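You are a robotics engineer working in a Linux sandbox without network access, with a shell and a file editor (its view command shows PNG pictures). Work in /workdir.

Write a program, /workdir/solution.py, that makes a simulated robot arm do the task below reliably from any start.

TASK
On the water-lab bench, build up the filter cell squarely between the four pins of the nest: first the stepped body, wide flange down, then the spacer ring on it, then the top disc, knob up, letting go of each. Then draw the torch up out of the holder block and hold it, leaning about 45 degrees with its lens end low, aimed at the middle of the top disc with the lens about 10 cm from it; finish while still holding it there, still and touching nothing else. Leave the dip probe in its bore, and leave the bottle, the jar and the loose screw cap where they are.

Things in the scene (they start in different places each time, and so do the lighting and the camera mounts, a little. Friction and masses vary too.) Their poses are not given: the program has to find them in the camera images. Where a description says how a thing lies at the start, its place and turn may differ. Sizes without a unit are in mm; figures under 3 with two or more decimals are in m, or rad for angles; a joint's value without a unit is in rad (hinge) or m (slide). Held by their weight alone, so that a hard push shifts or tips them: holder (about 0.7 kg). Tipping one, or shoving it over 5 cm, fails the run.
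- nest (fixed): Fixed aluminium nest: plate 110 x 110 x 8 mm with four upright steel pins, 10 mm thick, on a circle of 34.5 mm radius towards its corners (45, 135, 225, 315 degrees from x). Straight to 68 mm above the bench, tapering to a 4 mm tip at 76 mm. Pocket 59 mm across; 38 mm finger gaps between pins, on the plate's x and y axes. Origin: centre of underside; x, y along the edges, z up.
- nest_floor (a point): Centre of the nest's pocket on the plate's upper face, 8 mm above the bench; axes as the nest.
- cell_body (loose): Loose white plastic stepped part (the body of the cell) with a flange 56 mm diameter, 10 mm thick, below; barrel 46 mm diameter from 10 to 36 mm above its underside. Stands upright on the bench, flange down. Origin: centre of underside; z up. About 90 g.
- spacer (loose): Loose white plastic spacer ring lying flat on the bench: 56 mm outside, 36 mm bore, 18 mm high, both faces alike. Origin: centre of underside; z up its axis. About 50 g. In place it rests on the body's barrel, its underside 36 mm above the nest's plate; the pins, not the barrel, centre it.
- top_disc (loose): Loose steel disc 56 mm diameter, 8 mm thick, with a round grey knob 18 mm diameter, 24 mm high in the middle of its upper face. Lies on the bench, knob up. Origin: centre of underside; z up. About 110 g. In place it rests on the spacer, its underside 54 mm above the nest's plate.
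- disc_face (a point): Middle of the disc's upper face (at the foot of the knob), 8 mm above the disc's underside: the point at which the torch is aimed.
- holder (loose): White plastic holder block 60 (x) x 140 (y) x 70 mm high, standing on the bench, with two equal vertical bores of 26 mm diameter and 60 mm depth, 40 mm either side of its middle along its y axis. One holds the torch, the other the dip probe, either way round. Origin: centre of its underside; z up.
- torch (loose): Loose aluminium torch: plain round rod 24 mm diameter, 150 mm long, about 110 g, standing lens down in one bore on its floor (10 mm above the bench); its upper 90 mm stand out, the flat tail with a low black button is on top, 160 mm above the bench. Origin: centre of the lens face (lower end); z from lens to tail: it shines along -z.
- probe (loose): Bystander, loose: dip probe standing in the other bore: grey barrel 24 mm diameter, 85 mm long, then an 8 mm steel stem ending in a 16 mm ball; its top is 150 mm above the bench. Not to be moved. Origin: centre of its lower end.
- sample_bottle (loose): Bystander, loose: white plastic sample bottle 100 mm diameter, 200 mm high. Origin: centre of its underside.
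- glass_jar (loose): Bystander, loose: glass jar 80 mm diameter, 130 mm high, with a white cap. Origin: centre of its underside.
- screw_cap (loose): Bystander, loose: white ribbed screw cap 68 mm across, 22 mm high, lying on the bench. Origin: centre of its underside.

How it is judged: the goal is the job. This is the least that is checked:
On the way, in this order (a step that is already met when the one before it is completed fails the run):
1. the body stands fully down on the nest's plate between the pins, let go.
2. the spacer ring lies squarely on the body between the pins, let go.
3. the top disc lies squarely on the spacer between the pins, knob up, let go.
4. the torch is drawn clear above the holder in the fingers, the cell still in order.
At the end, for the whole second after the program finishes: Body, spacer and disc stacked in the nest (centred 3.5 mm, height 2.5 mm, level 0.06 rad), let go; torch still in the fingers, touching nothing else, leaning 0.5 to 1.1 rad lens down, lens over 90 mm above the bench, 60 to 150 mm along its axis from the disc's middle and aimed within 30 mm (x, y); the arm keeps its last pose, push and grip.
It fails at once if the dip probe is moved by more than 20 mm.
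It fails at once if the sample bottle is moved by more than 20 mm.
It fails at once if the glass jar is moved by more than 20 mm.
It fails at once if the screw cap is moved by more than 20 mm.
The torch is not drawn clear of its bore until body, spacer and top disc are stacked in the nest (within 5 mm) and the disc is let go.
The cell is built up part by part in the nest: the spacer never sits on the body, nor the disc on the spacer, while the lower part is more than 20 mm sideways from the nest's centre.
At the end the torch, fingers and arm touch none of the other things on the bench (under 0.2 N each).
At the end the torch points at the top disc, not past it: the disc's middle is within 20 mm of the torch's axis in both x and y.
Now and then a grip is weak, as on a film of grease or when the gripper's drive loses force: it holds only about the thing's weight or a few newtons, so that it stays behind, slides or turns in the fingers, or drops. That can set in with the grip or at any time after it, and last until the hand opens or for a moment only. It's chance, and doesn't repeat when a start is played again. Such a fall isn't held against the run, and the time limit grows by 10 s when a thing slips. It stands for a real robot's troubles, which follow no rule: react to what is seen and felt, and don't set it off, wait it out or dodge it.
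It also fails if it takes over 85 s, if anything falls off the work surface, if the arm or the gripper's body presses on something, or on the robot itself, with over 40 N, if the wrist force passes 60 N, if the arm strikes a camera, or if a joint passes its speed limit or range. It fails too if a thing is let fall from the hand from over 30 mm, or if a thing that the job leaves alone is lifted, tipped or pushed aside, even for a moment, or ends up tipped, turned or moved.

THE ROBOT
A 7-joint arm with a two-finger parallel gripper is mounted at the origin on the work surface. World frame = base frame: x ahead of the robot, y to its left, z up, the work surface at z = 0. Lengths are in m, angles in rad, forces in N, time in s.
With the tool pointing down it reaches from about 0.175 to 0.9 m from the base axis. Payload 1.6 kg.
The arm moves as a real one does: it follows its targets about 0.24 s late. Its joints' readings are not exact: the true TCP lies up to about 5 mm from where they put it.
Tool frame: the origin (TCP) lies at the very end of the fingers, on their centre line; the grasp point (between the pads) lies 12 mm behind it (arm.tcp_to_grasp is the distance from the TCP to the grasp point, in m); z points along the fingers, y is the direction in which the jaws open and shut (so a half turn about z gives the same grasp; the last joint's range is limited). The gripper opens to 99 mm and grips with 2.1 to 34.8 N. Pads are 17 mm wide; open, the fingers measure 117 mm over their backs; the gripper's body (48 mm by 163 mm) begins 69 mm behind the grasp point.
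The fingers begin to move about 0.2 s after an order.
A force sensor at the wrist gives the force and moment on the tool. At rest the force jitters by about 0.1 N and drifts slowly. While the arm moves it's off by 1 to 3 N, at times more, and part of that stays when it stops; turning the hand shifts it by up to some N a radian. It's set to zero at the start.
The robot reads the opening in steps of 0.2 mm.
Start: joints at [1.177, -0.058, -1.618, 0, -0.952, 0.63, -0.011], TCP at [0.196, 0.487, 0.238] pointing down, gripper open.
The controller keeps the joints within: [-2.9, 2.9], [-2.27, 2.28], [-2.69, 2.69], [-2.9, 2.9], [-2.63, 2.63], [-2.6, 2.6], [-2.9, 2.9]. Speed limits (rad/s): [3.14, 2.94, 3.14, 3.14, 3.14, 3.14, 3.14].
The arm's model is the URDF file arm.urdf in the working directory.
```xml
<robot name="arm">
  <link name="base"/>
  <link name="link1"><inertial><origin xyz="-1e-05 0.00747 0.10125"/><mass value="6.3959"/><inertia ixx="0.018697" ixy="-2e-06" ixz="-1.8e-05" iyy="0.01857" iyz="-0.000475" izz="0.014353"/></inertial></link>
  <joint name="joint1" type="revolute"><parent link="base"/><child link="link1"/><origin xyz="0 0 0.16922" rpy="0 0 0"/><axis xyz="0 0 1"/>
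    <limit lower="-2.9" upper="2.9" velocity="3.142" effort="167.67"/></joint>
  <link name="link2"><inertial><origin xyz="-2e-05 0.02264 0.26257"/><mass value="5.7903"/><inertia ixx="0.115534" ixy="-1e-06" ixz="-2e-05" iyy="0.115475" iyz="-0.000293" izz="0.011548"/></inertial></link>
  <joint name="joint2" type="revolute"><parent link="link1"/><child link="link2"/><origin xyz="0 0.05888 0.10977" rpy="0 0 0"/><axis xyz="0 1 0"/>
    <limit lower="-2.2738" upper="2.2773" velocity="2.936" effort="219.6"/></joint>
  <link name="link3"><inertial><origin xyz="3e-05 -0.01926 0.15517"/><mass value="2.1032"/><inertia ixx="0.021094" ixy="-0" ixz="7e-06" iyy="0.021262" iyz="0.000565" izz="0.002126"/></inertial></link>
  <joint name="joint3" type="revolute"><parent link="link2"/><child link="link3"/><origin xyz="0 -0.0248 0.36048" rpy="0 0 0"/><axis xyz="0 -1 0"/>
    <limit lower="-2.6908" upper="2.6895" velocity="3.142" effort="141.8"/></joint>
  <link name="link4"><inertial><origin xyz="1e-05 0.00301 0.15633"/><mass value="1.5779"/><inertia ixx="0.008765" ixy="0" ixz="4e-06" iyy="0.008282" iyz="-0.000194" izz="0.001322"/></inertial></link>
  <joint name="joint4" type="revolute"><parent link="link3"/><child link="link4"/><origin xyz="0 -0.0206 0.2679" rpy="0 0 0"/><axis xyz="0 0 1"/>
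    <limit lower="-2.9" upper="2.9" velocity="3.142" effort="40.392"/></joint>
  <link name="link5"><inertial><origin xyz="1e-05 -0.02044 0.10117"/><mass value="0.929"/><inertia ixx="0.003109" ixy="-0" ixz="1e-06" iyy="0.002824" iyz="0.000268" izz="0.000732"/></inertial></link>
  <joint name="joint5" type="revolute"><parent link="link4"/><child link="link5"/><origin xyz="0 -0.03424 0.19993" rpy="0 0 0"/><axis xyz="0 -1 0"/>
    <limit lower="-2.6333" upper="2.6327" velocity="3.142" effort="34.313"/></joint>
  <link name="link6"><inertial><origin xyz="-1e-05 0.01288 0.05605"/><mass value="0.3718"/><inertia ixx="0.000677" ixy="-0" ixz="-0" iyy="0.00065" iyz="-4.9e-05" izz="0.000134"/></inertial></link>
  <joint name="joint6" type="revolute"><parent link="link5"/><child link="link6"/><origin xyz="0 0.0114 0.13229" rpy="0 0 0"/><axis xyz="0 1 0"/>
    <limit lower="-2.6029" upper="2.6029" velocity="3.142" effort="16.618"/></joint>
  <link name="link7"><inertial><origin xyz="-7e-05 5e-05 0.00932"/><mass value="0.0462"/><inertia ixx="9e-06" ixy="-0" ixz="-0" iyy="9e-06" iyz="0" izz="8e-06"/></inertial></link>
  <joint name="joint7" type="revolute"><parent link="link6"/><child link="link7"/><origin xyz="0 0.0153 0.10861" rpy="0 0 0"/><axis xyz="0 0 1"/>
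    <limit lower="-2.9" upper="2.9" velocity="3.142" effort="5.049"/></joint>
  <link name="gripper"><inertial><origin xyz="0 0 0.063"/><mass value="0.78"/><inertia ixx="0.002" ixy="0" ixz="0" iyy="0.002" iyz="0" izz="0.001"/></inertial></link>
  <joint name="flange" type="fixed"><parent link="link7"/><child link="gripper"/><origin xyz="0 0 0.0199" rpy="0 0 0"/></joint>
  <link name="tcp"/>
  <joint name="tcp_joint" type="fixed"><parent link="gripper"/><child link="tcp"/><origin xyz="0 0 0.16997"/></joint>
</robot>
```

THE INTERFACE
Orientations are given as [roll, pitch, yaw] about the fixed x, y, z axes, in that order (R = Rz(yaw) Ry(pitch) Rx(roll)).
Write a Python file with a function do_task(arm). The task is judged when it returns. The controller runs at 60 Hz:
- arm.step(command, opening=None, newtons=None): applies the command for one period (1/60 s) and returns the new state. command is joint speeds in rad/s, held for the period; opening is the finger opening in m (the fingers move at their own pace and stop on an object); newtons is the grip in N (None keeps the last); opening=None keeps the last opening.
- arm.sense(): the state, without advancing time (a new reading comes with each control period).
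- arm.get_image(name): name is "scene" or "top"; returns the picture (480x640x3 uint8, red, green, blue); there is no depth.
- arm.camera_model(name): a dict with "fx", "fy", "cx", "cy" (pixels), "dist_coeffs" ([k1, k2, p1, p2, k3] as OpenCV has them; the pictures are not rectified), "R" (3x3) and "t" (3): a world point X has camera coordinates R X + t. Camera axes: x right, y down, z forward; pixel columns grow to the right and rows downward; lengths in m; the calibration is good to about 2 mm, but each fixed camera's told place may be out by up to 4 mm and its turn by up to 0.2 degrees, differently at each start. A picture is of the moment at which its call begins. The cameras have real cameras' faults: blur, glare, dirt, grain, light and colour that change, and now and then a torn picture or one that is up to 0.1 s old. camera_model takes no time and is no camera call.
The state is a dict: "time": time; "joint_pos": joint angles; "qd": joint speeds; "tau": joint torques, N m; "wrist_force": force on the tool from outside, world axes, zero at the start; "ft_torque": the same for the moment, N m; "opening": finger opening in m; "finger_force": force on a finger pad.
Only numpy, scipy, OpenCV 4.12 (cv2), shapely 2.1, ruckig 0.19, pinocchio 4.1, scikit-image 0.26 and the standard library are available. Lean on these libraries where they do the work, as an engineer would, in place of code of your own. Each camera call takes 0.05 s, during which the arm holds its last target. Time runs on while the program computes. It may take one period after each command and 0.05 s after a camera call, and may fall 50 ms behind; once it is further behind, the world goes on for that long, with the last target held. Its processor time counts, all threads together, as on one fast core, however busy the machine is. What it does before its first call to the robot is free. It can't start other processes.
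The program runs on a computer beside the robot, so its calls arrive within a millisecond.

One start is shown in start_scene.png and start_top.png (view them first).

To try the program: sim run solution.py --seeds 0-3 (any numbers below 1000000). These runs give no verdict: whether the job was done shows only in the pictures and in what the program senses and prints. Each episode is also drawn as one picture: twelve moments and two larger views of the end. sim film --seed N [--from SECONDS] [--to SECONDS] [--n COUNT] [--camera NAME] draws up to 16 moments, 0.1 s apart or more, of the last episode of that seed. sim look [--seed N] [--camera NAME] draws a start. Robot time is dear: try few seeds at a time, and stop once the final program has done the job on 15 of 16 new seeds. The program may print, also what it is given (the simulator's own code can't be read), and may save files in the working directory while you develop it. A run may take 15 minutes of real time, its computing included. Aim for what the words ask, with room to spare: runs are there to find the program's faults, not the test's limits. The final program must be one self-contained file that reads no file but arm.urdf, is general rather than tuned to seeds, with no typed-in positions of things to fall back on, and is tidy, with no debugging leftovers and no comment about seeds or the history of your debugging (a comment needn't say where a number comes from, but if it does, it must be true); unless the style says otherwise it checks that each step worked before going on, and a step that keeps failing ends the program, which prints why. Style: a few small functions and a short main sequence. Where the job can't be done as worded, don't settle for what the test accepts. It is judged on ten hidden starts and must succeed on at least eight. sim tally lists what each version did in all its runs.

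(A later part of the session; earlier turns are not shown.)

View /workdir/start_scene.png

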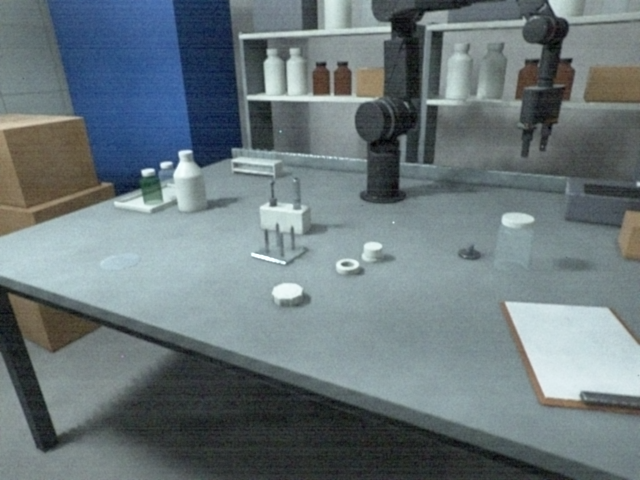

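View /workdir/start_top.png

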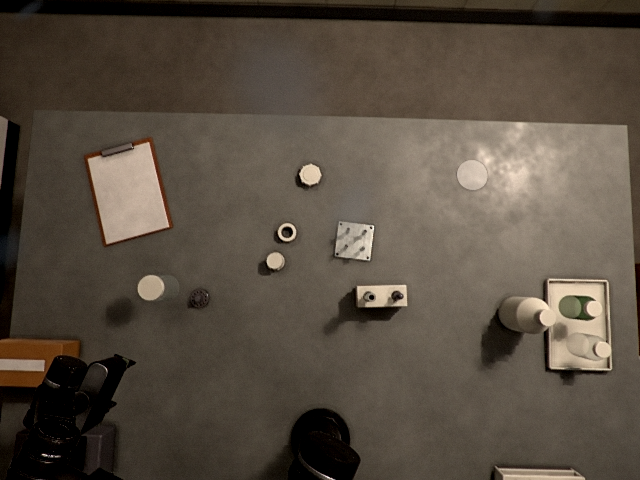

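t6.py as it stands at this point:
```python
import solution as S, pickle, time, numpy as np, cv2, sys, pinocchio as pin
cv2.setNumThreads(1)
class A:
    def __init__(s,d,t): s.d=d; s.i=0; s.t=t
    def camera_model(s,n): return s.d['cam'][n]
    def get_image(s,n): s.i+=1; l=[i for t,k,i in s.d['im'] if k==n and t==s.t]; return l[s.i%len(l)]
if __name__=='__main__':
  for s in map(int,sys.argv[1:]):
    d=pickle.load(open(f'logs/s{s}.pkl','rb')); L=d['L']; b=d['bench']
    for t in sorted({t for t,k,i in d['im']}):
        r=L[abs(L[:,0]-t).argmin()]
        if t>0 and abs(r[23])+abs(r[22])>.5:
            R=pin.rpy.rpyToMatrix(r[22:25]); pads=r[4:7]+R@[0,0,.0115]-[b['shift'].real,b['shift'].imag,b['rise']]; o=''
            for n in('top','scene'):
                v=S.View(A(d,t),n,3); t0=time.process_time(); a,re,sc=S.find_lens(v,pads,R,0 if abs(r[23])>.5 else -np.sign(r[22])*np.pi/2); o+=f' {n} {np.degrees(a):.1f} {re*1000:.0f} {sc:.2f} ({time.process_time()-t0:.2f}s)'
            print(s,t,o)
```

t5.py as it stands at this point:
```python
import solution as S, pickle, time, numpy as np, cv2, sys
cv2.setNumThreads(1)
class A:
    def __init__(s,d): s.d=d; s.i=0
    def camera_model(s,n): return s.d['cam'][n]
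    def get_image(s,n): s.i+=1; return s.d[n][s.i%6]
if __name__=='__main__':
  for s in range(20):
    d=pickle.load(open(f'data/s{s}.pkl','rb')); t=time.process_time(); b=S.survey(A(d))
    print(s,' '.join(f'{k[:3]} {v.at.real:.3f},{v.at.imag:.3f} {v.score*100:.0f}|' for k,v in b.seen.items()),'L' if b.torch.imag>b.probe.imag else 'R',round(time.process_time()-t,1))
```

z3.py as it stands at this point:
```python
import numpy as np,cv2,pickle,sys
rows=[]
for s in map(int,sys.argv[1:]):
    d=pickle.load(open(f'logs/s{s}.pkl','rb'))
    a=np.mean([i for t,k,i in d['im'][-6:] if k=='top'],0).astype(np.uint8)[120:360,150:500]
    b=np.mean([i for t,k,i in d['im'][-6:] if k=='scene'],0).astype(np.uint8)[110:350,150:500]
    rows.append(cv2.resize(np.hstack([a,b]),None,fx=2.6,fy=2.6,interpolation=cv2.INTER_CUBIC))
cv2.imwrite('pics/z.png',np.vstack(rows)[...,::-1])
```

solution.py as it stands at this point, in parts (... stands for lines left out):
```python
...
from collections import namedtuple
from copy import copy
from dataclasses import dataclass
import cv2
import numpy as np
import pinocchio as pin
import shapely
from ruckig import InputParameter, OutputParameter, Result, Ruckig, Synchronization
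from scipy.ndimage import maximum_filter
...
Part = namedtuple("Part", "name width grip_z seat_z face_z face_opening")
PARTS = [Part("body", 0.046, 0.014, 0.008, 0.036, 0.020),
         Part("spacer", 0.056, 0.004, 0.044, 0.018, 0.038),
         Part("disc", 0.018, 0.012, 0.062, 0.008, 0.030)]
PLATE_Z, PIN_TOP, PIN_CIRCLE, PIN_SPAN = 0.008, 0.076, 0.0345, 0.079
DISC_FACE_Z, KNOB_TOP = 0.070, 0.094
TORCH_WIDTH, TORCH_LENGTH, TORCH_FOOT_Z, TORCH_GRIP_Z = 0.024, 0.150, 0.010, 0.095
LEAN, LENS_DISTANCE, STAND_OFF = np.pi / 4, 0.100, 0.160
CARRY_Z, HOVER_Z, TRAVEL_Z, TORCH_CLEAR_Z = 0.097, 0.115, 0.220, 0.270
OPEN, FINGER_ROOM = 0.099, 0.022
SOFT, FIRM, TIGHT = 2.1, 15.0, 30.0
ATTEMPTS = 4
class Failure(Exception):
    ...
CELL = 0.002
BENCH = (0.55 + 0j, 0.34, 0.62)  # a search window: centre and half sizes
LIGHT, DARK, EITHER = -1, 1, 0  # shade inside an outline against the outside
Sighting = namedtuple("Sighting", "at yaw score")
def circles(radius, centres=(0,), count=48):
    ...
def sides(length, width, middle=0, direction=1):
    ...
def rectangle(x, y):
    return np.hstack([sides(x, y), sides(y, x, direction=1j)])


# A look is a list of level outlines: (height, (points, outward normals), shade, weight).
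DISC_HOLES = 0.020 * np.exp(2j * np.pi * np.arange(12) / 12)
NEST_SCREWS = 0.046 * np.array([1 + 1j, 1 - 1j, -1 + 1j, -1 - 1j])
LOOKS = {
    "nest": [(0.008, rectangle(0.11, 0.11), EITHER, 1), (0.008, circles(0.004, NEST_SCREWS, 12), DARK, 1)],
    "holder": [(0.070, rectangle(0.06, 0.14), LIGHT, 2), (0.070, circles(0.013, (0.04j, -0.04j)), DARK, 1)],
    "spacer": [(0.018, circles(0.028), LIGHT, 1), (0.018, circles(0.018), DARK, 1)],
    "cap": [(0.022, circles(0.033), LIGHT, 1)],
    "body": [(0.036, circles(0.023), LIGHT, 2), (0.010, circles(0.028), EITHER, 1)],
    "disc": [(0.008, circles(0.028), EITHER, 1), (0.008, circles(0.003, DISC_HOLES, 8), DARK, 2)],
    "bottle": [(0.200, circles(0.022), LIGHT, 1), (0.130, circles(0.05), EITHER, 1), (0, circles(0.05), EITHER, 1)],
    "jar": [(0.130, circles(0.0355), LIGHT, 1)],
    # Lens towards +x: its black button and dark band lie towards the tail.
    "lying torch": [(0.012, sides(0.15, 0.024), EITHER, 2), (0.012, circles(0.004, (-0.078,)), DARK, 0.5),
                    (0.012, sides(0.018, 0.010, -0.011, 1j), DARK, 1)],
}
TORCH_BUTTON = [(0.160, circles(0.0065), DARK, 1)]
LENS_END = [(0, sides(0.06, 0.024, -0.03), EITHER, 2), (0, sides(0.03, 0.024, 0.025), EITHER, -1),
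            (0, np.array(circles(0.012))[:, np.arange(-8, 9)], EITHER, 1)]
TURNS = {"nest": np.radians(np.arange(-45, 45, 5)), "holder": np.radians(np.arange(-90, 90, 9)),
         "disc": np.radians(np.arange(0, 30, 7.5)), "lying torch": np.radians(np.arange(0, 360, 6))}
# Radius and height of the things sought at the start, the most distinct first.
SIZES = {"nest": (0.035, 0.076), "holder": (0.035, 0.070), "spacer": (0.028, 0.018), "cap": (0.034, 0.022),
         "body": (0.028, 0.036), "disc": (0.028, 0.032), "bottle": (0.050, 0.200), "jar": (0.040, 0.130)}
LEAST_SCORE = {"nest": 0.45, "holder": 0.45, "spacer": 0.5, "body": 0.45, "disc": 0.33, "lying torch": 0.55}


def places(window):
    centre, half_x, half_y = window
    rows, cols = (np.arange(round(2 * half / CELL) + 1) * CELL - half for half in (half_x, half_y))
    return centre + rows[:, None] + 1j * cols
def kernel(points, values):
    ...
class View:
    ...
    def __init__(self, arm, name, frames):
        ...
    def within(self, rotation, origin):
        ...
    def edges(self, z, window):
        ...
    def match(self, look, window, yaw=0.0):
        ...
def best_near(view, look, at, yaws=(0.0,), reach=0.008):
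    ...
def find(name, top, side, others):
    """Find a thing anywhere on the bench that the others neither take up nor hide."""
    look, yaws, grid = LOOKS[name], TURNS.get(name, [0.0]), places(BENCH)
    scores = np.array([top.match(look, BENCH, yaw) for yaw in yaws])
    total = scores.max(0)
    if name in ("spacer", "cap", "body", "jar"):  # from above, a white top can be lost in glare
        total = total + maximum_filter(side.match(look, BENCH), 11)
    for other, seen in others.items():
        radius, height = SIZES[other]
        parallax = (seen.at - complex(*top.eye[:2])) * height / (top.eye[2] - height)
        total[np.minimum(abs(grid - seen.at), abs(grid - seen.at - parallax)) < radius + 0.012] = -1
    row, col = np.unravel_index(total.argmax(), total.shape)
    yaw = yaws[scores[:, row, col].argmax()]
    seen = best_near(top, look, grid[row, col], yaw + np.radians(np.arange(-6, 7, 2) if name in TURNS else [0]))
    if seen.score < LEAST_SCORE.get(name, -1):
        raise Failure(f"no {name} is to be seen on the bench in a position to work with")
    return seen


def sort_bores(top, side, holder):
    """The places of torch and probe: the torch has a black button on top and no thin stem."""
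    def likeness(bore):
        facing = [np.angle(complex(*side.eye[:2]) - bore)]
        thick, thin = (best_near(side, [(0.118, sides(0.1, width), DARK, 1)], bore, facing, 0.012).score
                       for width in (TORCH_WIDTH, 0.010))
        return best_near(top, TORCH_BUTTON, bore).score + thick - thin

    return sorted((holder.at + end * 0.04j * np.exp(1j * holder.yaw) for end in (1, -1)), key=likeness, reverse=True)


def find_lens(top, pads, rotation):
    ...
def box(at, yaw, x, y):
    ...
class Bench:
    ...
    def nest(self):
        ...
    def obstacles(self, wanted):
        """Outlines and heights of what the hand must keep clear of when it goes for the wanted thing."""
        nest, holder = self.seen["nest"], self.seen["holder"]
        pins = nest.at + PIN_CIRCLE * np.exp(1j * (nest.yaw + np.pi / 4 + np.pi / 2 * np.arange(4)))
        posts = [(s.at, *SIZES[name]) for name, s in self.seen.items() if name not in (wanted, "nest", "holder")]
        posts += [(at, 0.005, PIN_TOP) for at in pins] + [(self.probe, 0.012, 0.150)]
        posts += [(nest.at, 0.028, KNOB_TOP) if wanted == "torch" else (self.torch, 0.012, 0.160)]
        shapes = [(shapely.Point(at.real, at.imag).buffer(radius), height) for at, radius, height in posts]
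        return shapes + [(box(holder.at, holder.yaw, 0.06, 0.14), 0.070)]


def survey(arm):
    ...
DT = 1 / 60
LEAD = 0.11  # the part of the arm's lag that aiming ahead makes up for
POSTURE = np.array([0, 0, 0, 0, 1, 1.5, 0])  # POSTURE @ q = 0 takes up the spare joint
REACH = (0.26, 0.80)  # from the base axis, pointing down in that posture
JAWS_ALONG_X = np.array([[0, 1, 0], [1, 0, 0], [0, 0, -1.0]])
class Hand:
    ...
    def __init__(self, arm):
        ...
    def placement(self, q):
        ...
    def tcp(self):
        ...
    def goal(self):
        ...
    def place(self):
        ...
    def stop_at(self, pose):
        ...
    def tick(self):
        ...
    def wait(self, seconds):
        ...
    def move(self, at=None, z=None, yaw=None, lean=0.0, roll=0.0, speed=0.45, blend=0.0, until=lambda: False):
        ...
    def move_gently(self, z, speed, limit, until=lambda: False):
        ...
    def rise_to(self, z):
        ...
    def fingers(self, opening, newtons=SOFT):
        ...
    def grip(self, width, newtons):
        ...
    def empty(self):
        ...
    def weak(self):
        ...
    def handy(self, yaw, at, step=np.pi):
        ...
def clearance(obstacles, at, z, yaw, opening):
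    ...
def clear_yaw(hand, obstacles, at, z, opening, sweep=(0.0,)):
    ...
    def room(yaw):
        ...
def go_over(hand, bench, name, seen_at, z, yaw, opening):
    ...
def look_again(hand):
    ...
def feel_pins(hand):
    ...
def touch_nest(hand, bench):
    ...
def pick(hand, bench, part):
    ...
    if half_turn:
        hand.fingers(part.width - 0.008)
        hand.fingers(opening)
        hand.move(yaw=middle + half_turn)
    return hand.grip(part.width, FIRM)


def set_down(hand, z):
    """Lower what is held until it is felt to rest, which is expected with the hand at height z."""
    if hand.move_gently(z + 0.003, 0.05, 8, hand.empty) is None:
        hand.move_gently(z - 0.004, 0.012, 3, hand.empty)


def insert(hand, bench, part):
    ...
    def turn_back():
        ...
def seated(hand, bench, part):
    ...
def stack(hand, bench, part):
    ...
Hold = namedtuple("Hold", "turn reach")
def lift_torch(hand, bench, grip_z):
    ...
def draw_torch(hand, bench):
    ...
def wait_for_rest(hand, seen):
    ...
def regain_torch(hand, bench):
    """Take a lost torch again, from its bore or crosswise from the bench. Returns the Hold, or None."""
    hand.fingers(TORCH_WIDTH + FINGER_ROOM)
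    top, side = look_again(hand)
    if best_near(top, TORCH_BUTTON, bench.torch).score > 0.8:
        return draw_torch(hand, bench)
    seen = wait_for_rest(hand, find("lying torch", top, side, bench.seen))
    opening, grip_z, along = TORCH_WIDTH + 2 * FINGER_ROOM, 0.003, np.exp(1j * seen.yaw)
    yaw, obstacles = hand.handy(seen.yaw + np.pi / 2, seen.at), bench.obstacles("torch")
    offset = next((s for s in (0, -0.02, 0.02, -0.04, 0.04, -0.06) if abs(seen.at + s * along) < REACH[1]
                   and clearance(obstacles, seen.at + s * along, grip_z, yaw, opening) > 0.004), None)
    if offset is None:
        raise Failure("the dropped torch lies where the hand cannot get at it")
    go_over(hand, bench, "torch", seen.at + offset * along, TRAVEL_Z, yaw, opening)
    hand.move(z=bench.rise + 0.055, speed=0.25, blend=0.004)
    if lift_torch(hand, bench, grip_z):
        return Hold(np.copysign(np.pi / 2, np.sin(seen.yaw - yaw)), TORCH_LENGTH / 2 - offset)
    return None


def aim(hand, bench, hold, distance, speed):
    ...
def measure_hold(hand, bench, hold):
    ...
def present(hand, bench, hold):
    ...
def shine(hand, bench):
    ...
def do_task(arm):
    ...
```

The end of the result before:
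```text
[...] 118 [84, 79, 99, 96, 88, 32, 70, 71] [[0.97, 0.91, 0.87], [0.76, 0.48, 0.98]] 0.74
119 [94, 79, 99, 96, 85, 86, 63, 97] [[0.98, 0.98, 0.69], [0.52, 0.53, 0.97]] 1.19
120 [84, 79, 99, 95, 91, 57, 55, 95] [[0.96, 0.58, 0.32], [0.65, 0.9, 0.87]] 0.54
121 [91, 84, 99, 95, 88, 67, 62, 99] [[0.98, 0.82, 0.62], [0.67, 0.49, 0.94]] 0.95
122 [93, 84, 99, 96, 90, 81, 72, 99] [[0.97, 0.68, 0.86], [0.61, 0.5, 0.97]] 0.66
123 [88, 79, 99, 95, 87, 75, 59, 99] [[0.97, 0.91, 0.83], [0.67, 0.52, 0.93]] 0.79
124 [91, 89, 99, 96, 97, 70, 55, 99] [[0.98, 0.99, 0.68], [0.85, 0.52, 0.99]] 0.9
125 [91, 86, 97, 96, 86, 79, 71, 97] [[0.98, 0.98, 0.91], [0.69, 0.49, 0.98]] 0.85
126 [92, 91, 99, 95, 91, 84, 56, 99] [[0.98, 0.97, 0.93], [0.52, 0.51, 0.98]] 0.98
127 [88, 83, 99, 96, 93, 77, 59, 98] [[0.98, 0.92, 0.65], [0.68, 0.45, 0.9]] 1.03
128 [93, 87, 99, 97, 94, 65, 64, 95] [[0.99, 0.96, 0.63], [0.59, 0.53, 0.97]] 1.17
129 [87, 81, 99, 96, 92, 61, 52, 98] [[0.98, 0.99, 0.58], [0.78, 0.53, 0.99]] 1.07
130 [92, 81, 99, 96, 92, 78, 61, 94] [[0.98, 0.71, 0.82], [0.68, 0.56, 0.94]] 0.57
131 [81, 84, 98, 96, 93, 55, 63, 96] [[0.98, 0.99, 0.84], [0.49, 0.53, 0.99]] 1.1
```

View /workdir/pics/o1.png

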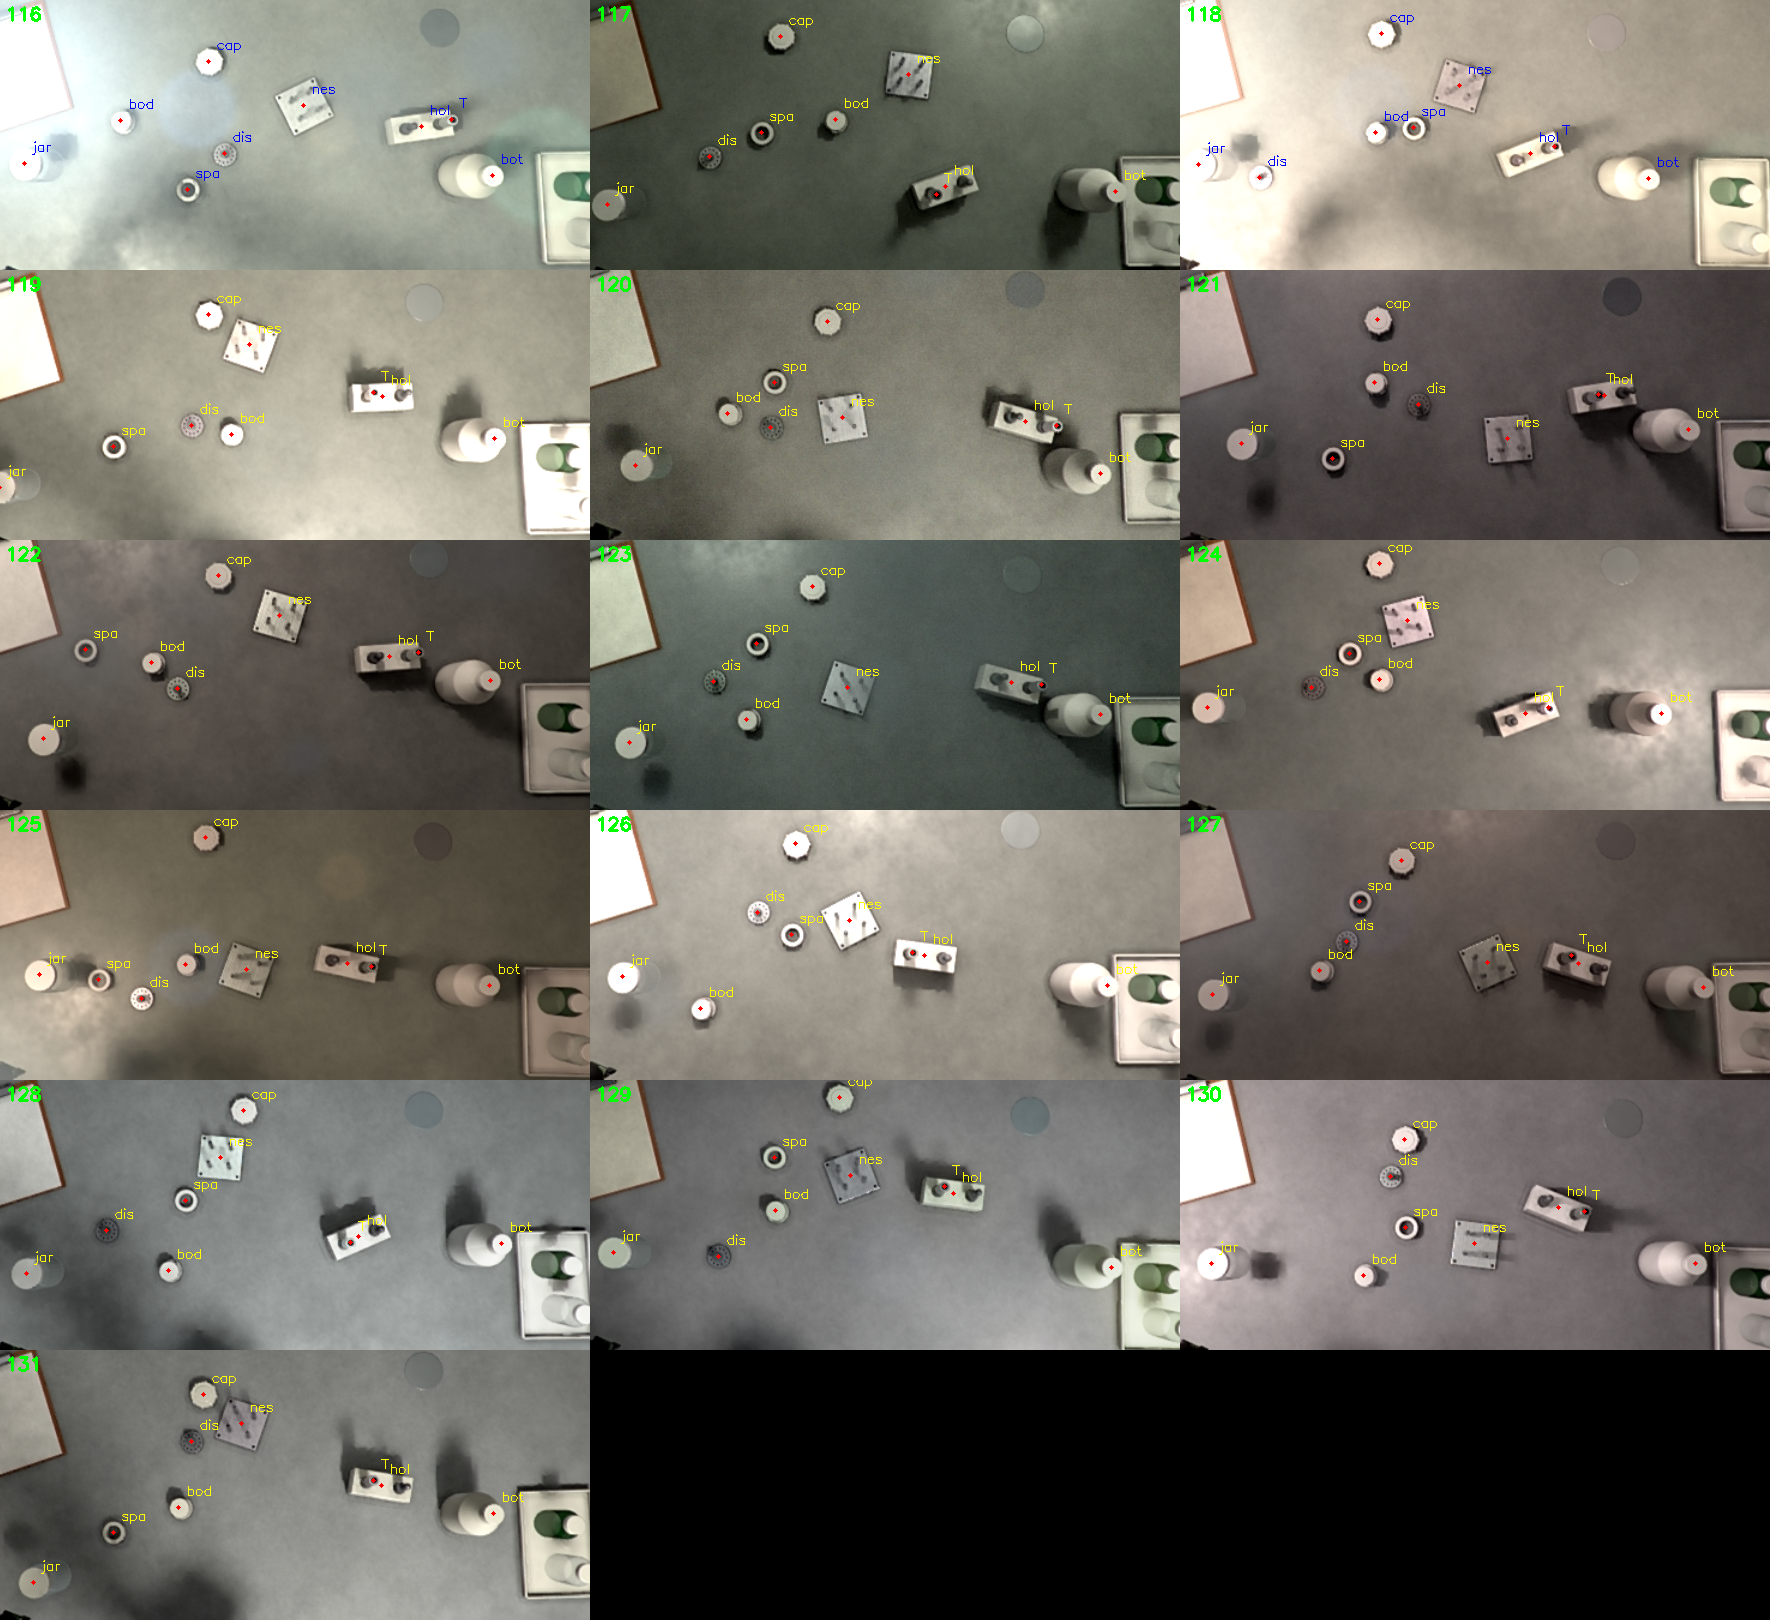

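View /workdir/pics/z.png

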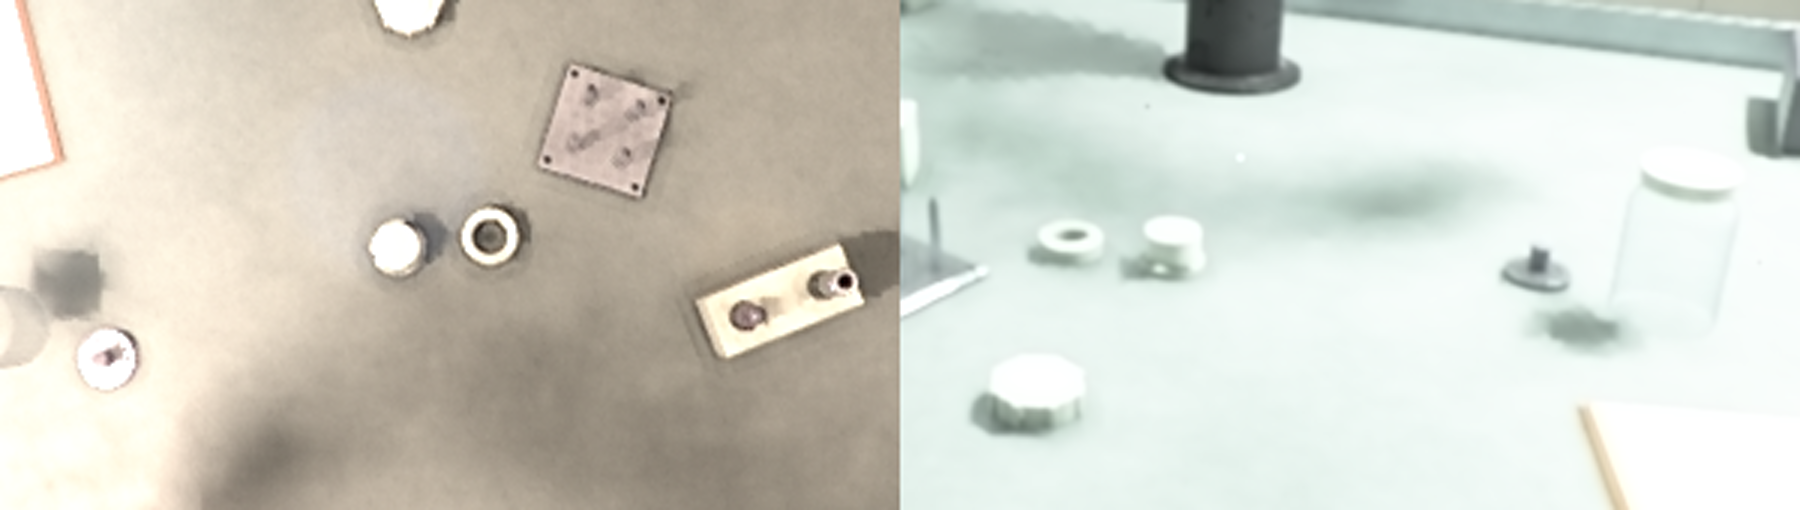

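```bash
cd /workdir; python3 - <<'E'
s=open('solution.py').read()
s=s.replace('''TORCH_BUTTON =''','''# From above, round things can be lost in glare; these looks from the side back them up.
SIDE_LOOKS = {name: LOOKS[name] for name in ("spacer", "cap", "body", "jar")}
SIDE_LOOKS["disc"] = [(z, circles(0.009), DARK, 1) for z in (0.018, 0.028)] + [(0.006, circles(0.028), EITHER, 1)]
TORCH_BUTTON =''')
s=s.replace('''    if name in ("spacer", "cap", "body", "jar"):  # from above, a white top can be lost in glare
        total = total + maximum_filter(side.match(look, BENCH), 11)
''','''    if name in SIDE_LOOKS:
        total = (total + maximum_filter(side.match(SIDE_LOOKS[name], BENCH), 11)) / 2
''')
s=s.replace('''    if seen.score < LEAST_SCORE.get(name, -1):
        raise Failure(f"no {name} is to be seen on the bench in a position to work with")
    return seen
''','''    return seen._replace(score=total[row,col])
''')
open('sol_t.py','w').write(s)
E
cat > t10.py <<'E'
import sol_t as S, pickle, numpy as np, cv2, sys
from t5 import A
from multiprocessing import Pool
N=('nest','holder','spacer','body','disc')
def f(s):
    d=pickle.load(open(f'data/s{s}.pkl','rb')); a=A(d); b=S.survey(a); top,side=S.View(a,'top',6),S.View(a,'scene',3)
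    return [b.seen[n].score for n in N]+[S.find(n,top,side,b.seen).score for n in N[2:]]+[S.best_near(top,S.TORCH_BUTTON,b.torch).score]
seeds=list(range(20))+list(range(100,132))
R=np.array(Pool(4).map(f,seeds)); np.set_printoptions(precision=2,linewidth=200)
for i,n in enumerate(N): print(n,'true',np.sort(R[:,i])[:6],[seeds[j] for j in R[:,i].argsort()[:3]], ('false',np.sort(R[:,i+3])[-6:],'margin',np.sort(R[:,i]-R[:,i+3])[:4]) if i>1 else '')
print('button',np.sort(R[:,-1])[:6])
E
OMP_NUM_THREADS=1 python3 t10.py
```

```text
nest true [0.66 0.67 0.67 0.68 0.71 0.72] [17, 112, 5] 
holder true [0.55 0.66 0.69 0.71 0.72 0.73] [11, 103, 18] 
spacer true [0.85 0.88 0.9  0.93 0.93 0.94] [9, 110, 103] ('false', array([0.32, 0.32, 0.32, 0.33, 0.33, 0.34]), 'margin', array([0.56, 0.59, 0.6 , 0.63]))
body true [0.67 0.71 0.74 0.75 0.75 0.75] [18, 9, 4] ('false', array([0.39, 0.4 , 0.4 , 0.41, 0.42, 0.42]), 'margin', array([0.27, 0.35, 0.36, 0.37]))
disc true [0.49 0.5  0.51 0.52 0.54 0.55] [118, 121, 115] ('false', array([0.35, 0.35, 0.35, 0.36, 0.36, 0.38]), 'margin', array([0.15, 0.19, 0.2 , 0.21]))
button [0.93 0.94 0.96 0.96 0.96 0.96]
```

```bash
cd /workdir; python3 - <<'E'
s=open('sol_t.py').read()
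a=s.index("    yaw = yaws[scores[:, row, col].argmax()]"); b=s.index("def sort_bores")
s=s[:a]+'''    if total[row, col] < LEAST_SCORE.get(name, -1):
        raise Failure(f"no {name} is to be seen on the bench in a position to work with")
    yaw = yaws[scores[:, row, col].argmax()]
    return best_near(top, look, grid[row, col], yaw + np.radians(np.arange(-6, 7, 2) if name in TURNS else [0]))


'''+s[b:]
s=s.replace('''{"nest": 0.45, "holder": 0.45, "spacer": 0.5, "body": 0.45, "disc": 0.33, "lying torch": 0.55}''','''{"nest": 0.42, "holder": 0.42, "spacer": 0.45, "body": 0.5, "disc": 0.4, "lying torch": 0.5}''')
s=s.replace("bench.torch).score > 0.8:","bench.torch).score > 0.88:")
open('solution.py','w').write(s)
E
cat > t11.py <<'E'
import solution as S, pickle, numpy as np, cv2, sys
from t5 import A
import t6
from multiprocessing import Pool
class H:
    goal=np.array([0,0,0,0,0,1.57]); handy=S.Hand.handy
def f(s):
    d=pickle.load(open(f'data/s{s}.pkl','rb')); b=S.survey(A(d)); o=[min(abs(b.nest-b.torch),abs(b.nest-b.probe))]
    for p in S.PARTS:
        o.append(S.clear_yaw(H(),b.obstacles(p.name),b.seen[p.name].at,p.grip_z,p.width+S.FINGER_ROOM,np.linspace(-1,1,5)*np.pi/4)[1]); r=abs(b.seen[p.name].at); del b.seen[p.name]
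    o.append(S.clear_yaw(H(),b.obstacles('torch'),b.torch,.095,.046)[1]); o+=[abs(b.torch-b.seen['bottle'].at),-abs(b.torch),-abs(b.nest)]
    return o
seeds=list(range(20))+list(range(100,132))
R=np.array(Pool(4).map(f,seeds)); np.set_printoptions(precision=3,linewidth=200)
for i,n in enumerate('nest-rod body spacer disc torch torch-bottle torch_r nest_r'.split()): print(n,np.sort(R[:,i])[:5],[seeds[j] for j in R[:,i].argsort()[:3]])
for s in (10,11):
    d=pickle.load(open(f'logs/s{s}.pkl','rb')); ts=sorted({t for t,k,i in d['im']})
    for t in ts[1:]:
        try: top,side=S.View(t6.A(d,t),'top',6),S.View(t6.A(d,t),'scene',3)
        except ZeroDivisionError: continue
        print(s,t,max(top.match(S.LOOKS['lying torch'],S.BENCH,y).max() for y in S.TURNS['lying torch']),S.best_near(top,S.TORCH_BUTTON,d['bench']['torch']).score)
E
OMP_NUM_THREADS=1 python3 t11.py
```

```text
nest-rod [0.126 0.134 0.135 0.147 0.149] [110, 111, 101]
body [0.006 0.023 0.024 0.024 0.025] [10, 106, 122]
spacer [0.    0.011 0.012 0.017 0.024] [125, 103, 101]
disc [0.005 0.021 0.03  0.031 0.033] [118, 113, 4]
torch [0.025 0.026 0.026 0.027 0.027] [123, 16, 122]
torch-bottle [0.123 0.123 0.125 0.128 0.132] [1, 120, 16]
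torch_r [-0.714 -0.705 -0.7   -0.684 -0.681] [114, 4, 12]
nest_r [-0.705 -0.702 -0.69  -0.684 -0.682] [117, 13, 119]
10 35.9083 0.49678653 0.9733687043190002
10 55.4917 0.48439816 0.9758195877075195
10 74.8417 0.7781823 0.5140495300292969
10 78.2083 0.78905064 0.5176665186882019
11 52.9917 0.73359203 0.34103554487228394
11 63.95 0.5652256 0.2595822513103485
```

```bash
cd /workdir; python3 - <<'E'
s=open('solution.py').read()
s=s.replace('''        return shapes + [(box(holder.at, holder.yaw, 0.06, 0.14), 0.070)]''','''        return shapes + [(box(holder.at, holder.yaw, 0.06, 0.14), 0.070), (box(nest.at, nest.yaw, 0.11, 0.11), PLATE_Z)]''')
a=s.index("def pick("); b=s.index("def set_down(")
s=s[:a]+'''def plan_pick(hand, bench, part):
    """Two headings of the jaws at right angles, and the place with room to turn from one to the other."""
    at, opening, obstacles = bench.seen[part.name].at, part.width + FINGER_ROOM, bench.obstacles(part.name)
    middle, room = clear_yaw(hand, obstacles, at, part.grip_z, opening, np.linspace(-1, 1, 5) * np.pi / 4)
    if room > 0.012:
        half_turn = np.copysign(np.pi / 4, middle - hand.goal[5])
        return middle - half_turn, middle + half_turn, at
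    first, room = clear_yaw(hand, obstacles, at, part.grip_z, opening)
    spots = at + np.outer([0.03, 0.06], np.exp(2j * np.pi * np.arange(16) / 16)).ravel()
    rooms = [min(clearance(obstacles, spot, 0, yaw, opening) for yaw in np.arange(12) * np.pi / 12) for spot in spots]
    if min(room, max(rooms)) == 0:
        raise Failure(f"there is no room to grip the {part.name}")
    return first, first + np.copysign(np.pi / 2, np.angle(at) + np.pi / 2 - first), spots[np.argmax(rooms)]


def pick(hand, bench, part):
    """Centre a part with a soft pinch, slide it into the open if it is hemmed in, and grip it at right angles."""
    first, second, spot = plan_pick(hand, bench, part)
    go_over(hand, bench, part.name, bench.seen[part.name].at, HOVER_Z, first, part.width + FINGER_ROOM)
    hand.move(z=bench.rise + 0.055, blend=0.004)
    touch = hand.move_gently(bench.rise + part.grip_z, 0.06, 6)
    if touch is not None:
        hand.move(z=touch + 0.002)
    hand.fingers(part.width - 0.008)
    hand.move(spot + bench.shift, speed=0.08)
    hand.fingers(part.width + FINGER_ROOM)
    hand.move(yaw=second)
    return hand.grip(part.width, FIRM)


'''+s[b:]
open('solution.py','w').write(s)
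E
cat > t11.py <<'E'
import solution as S, pickle, numpy as np, cv2, sys, time
from t5 import A
from multiprocessing import Pool
class H:
    goal=np.array([0,0,0,0,0,1.57]); handy=S.Hand.handy
def f(s):
    d=pickle.load(open(f'data/s{s}.pkl','rb')); b=S.survey(A(d))
    for p in S.PARTS:
        t=time.process_time(); y1,y2,spot=S.plan_pick(H(),b,p); t=time.process_time()-t; at=b.seen[p.name].at; ob=b.obstacles(p.name); op=p.width+S.FINGER_ROOM
        if spot!=at: print(s,p.name,np.round(spot-at,3),'first %.3f'%S.clearance(ob,at,p.grip_z,y1,op),'path %.3f'%min(S.clearance(ob,x,p.grip_z,y1,p.width) for x in np.linspace(at,spot,9)),'turn %.3f'%min(S.clearance(ob,spot,p.grip_z,y,op) for y in np.linspace(y1,y2,19)),round(t,2))
        else:
            r=min(S.clearance(ob,spot,p.grip_z,y,op) for y in np.linspace(y1,y2,19))
            if r<.013: print(s,p.name,'tight %.3f'%r)
        del b.seen[p.name]
Pool(4).map(f,list(range(20))+list(range(100,132)))
E
OMP_NUM_THREADS=1 python3 t11.py
```

```text
10 body -0.06j first 0.031 path 0.031 turn 0.037 0.18
101 spacer (0.042-0.042j) first 0.030 path 0.030 turn 0.047 0.15
103 spacer (-0.023-0.055j) first 0.028 path 0.028 turn 0.045 0.13
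118 disc (-0.023-0.055j) first 0.031 path 0.031 turn 0.038 0.13
125 spacer (0.042-0.042j) first 0.029 path 0.029 turn 0.024 0.14
```

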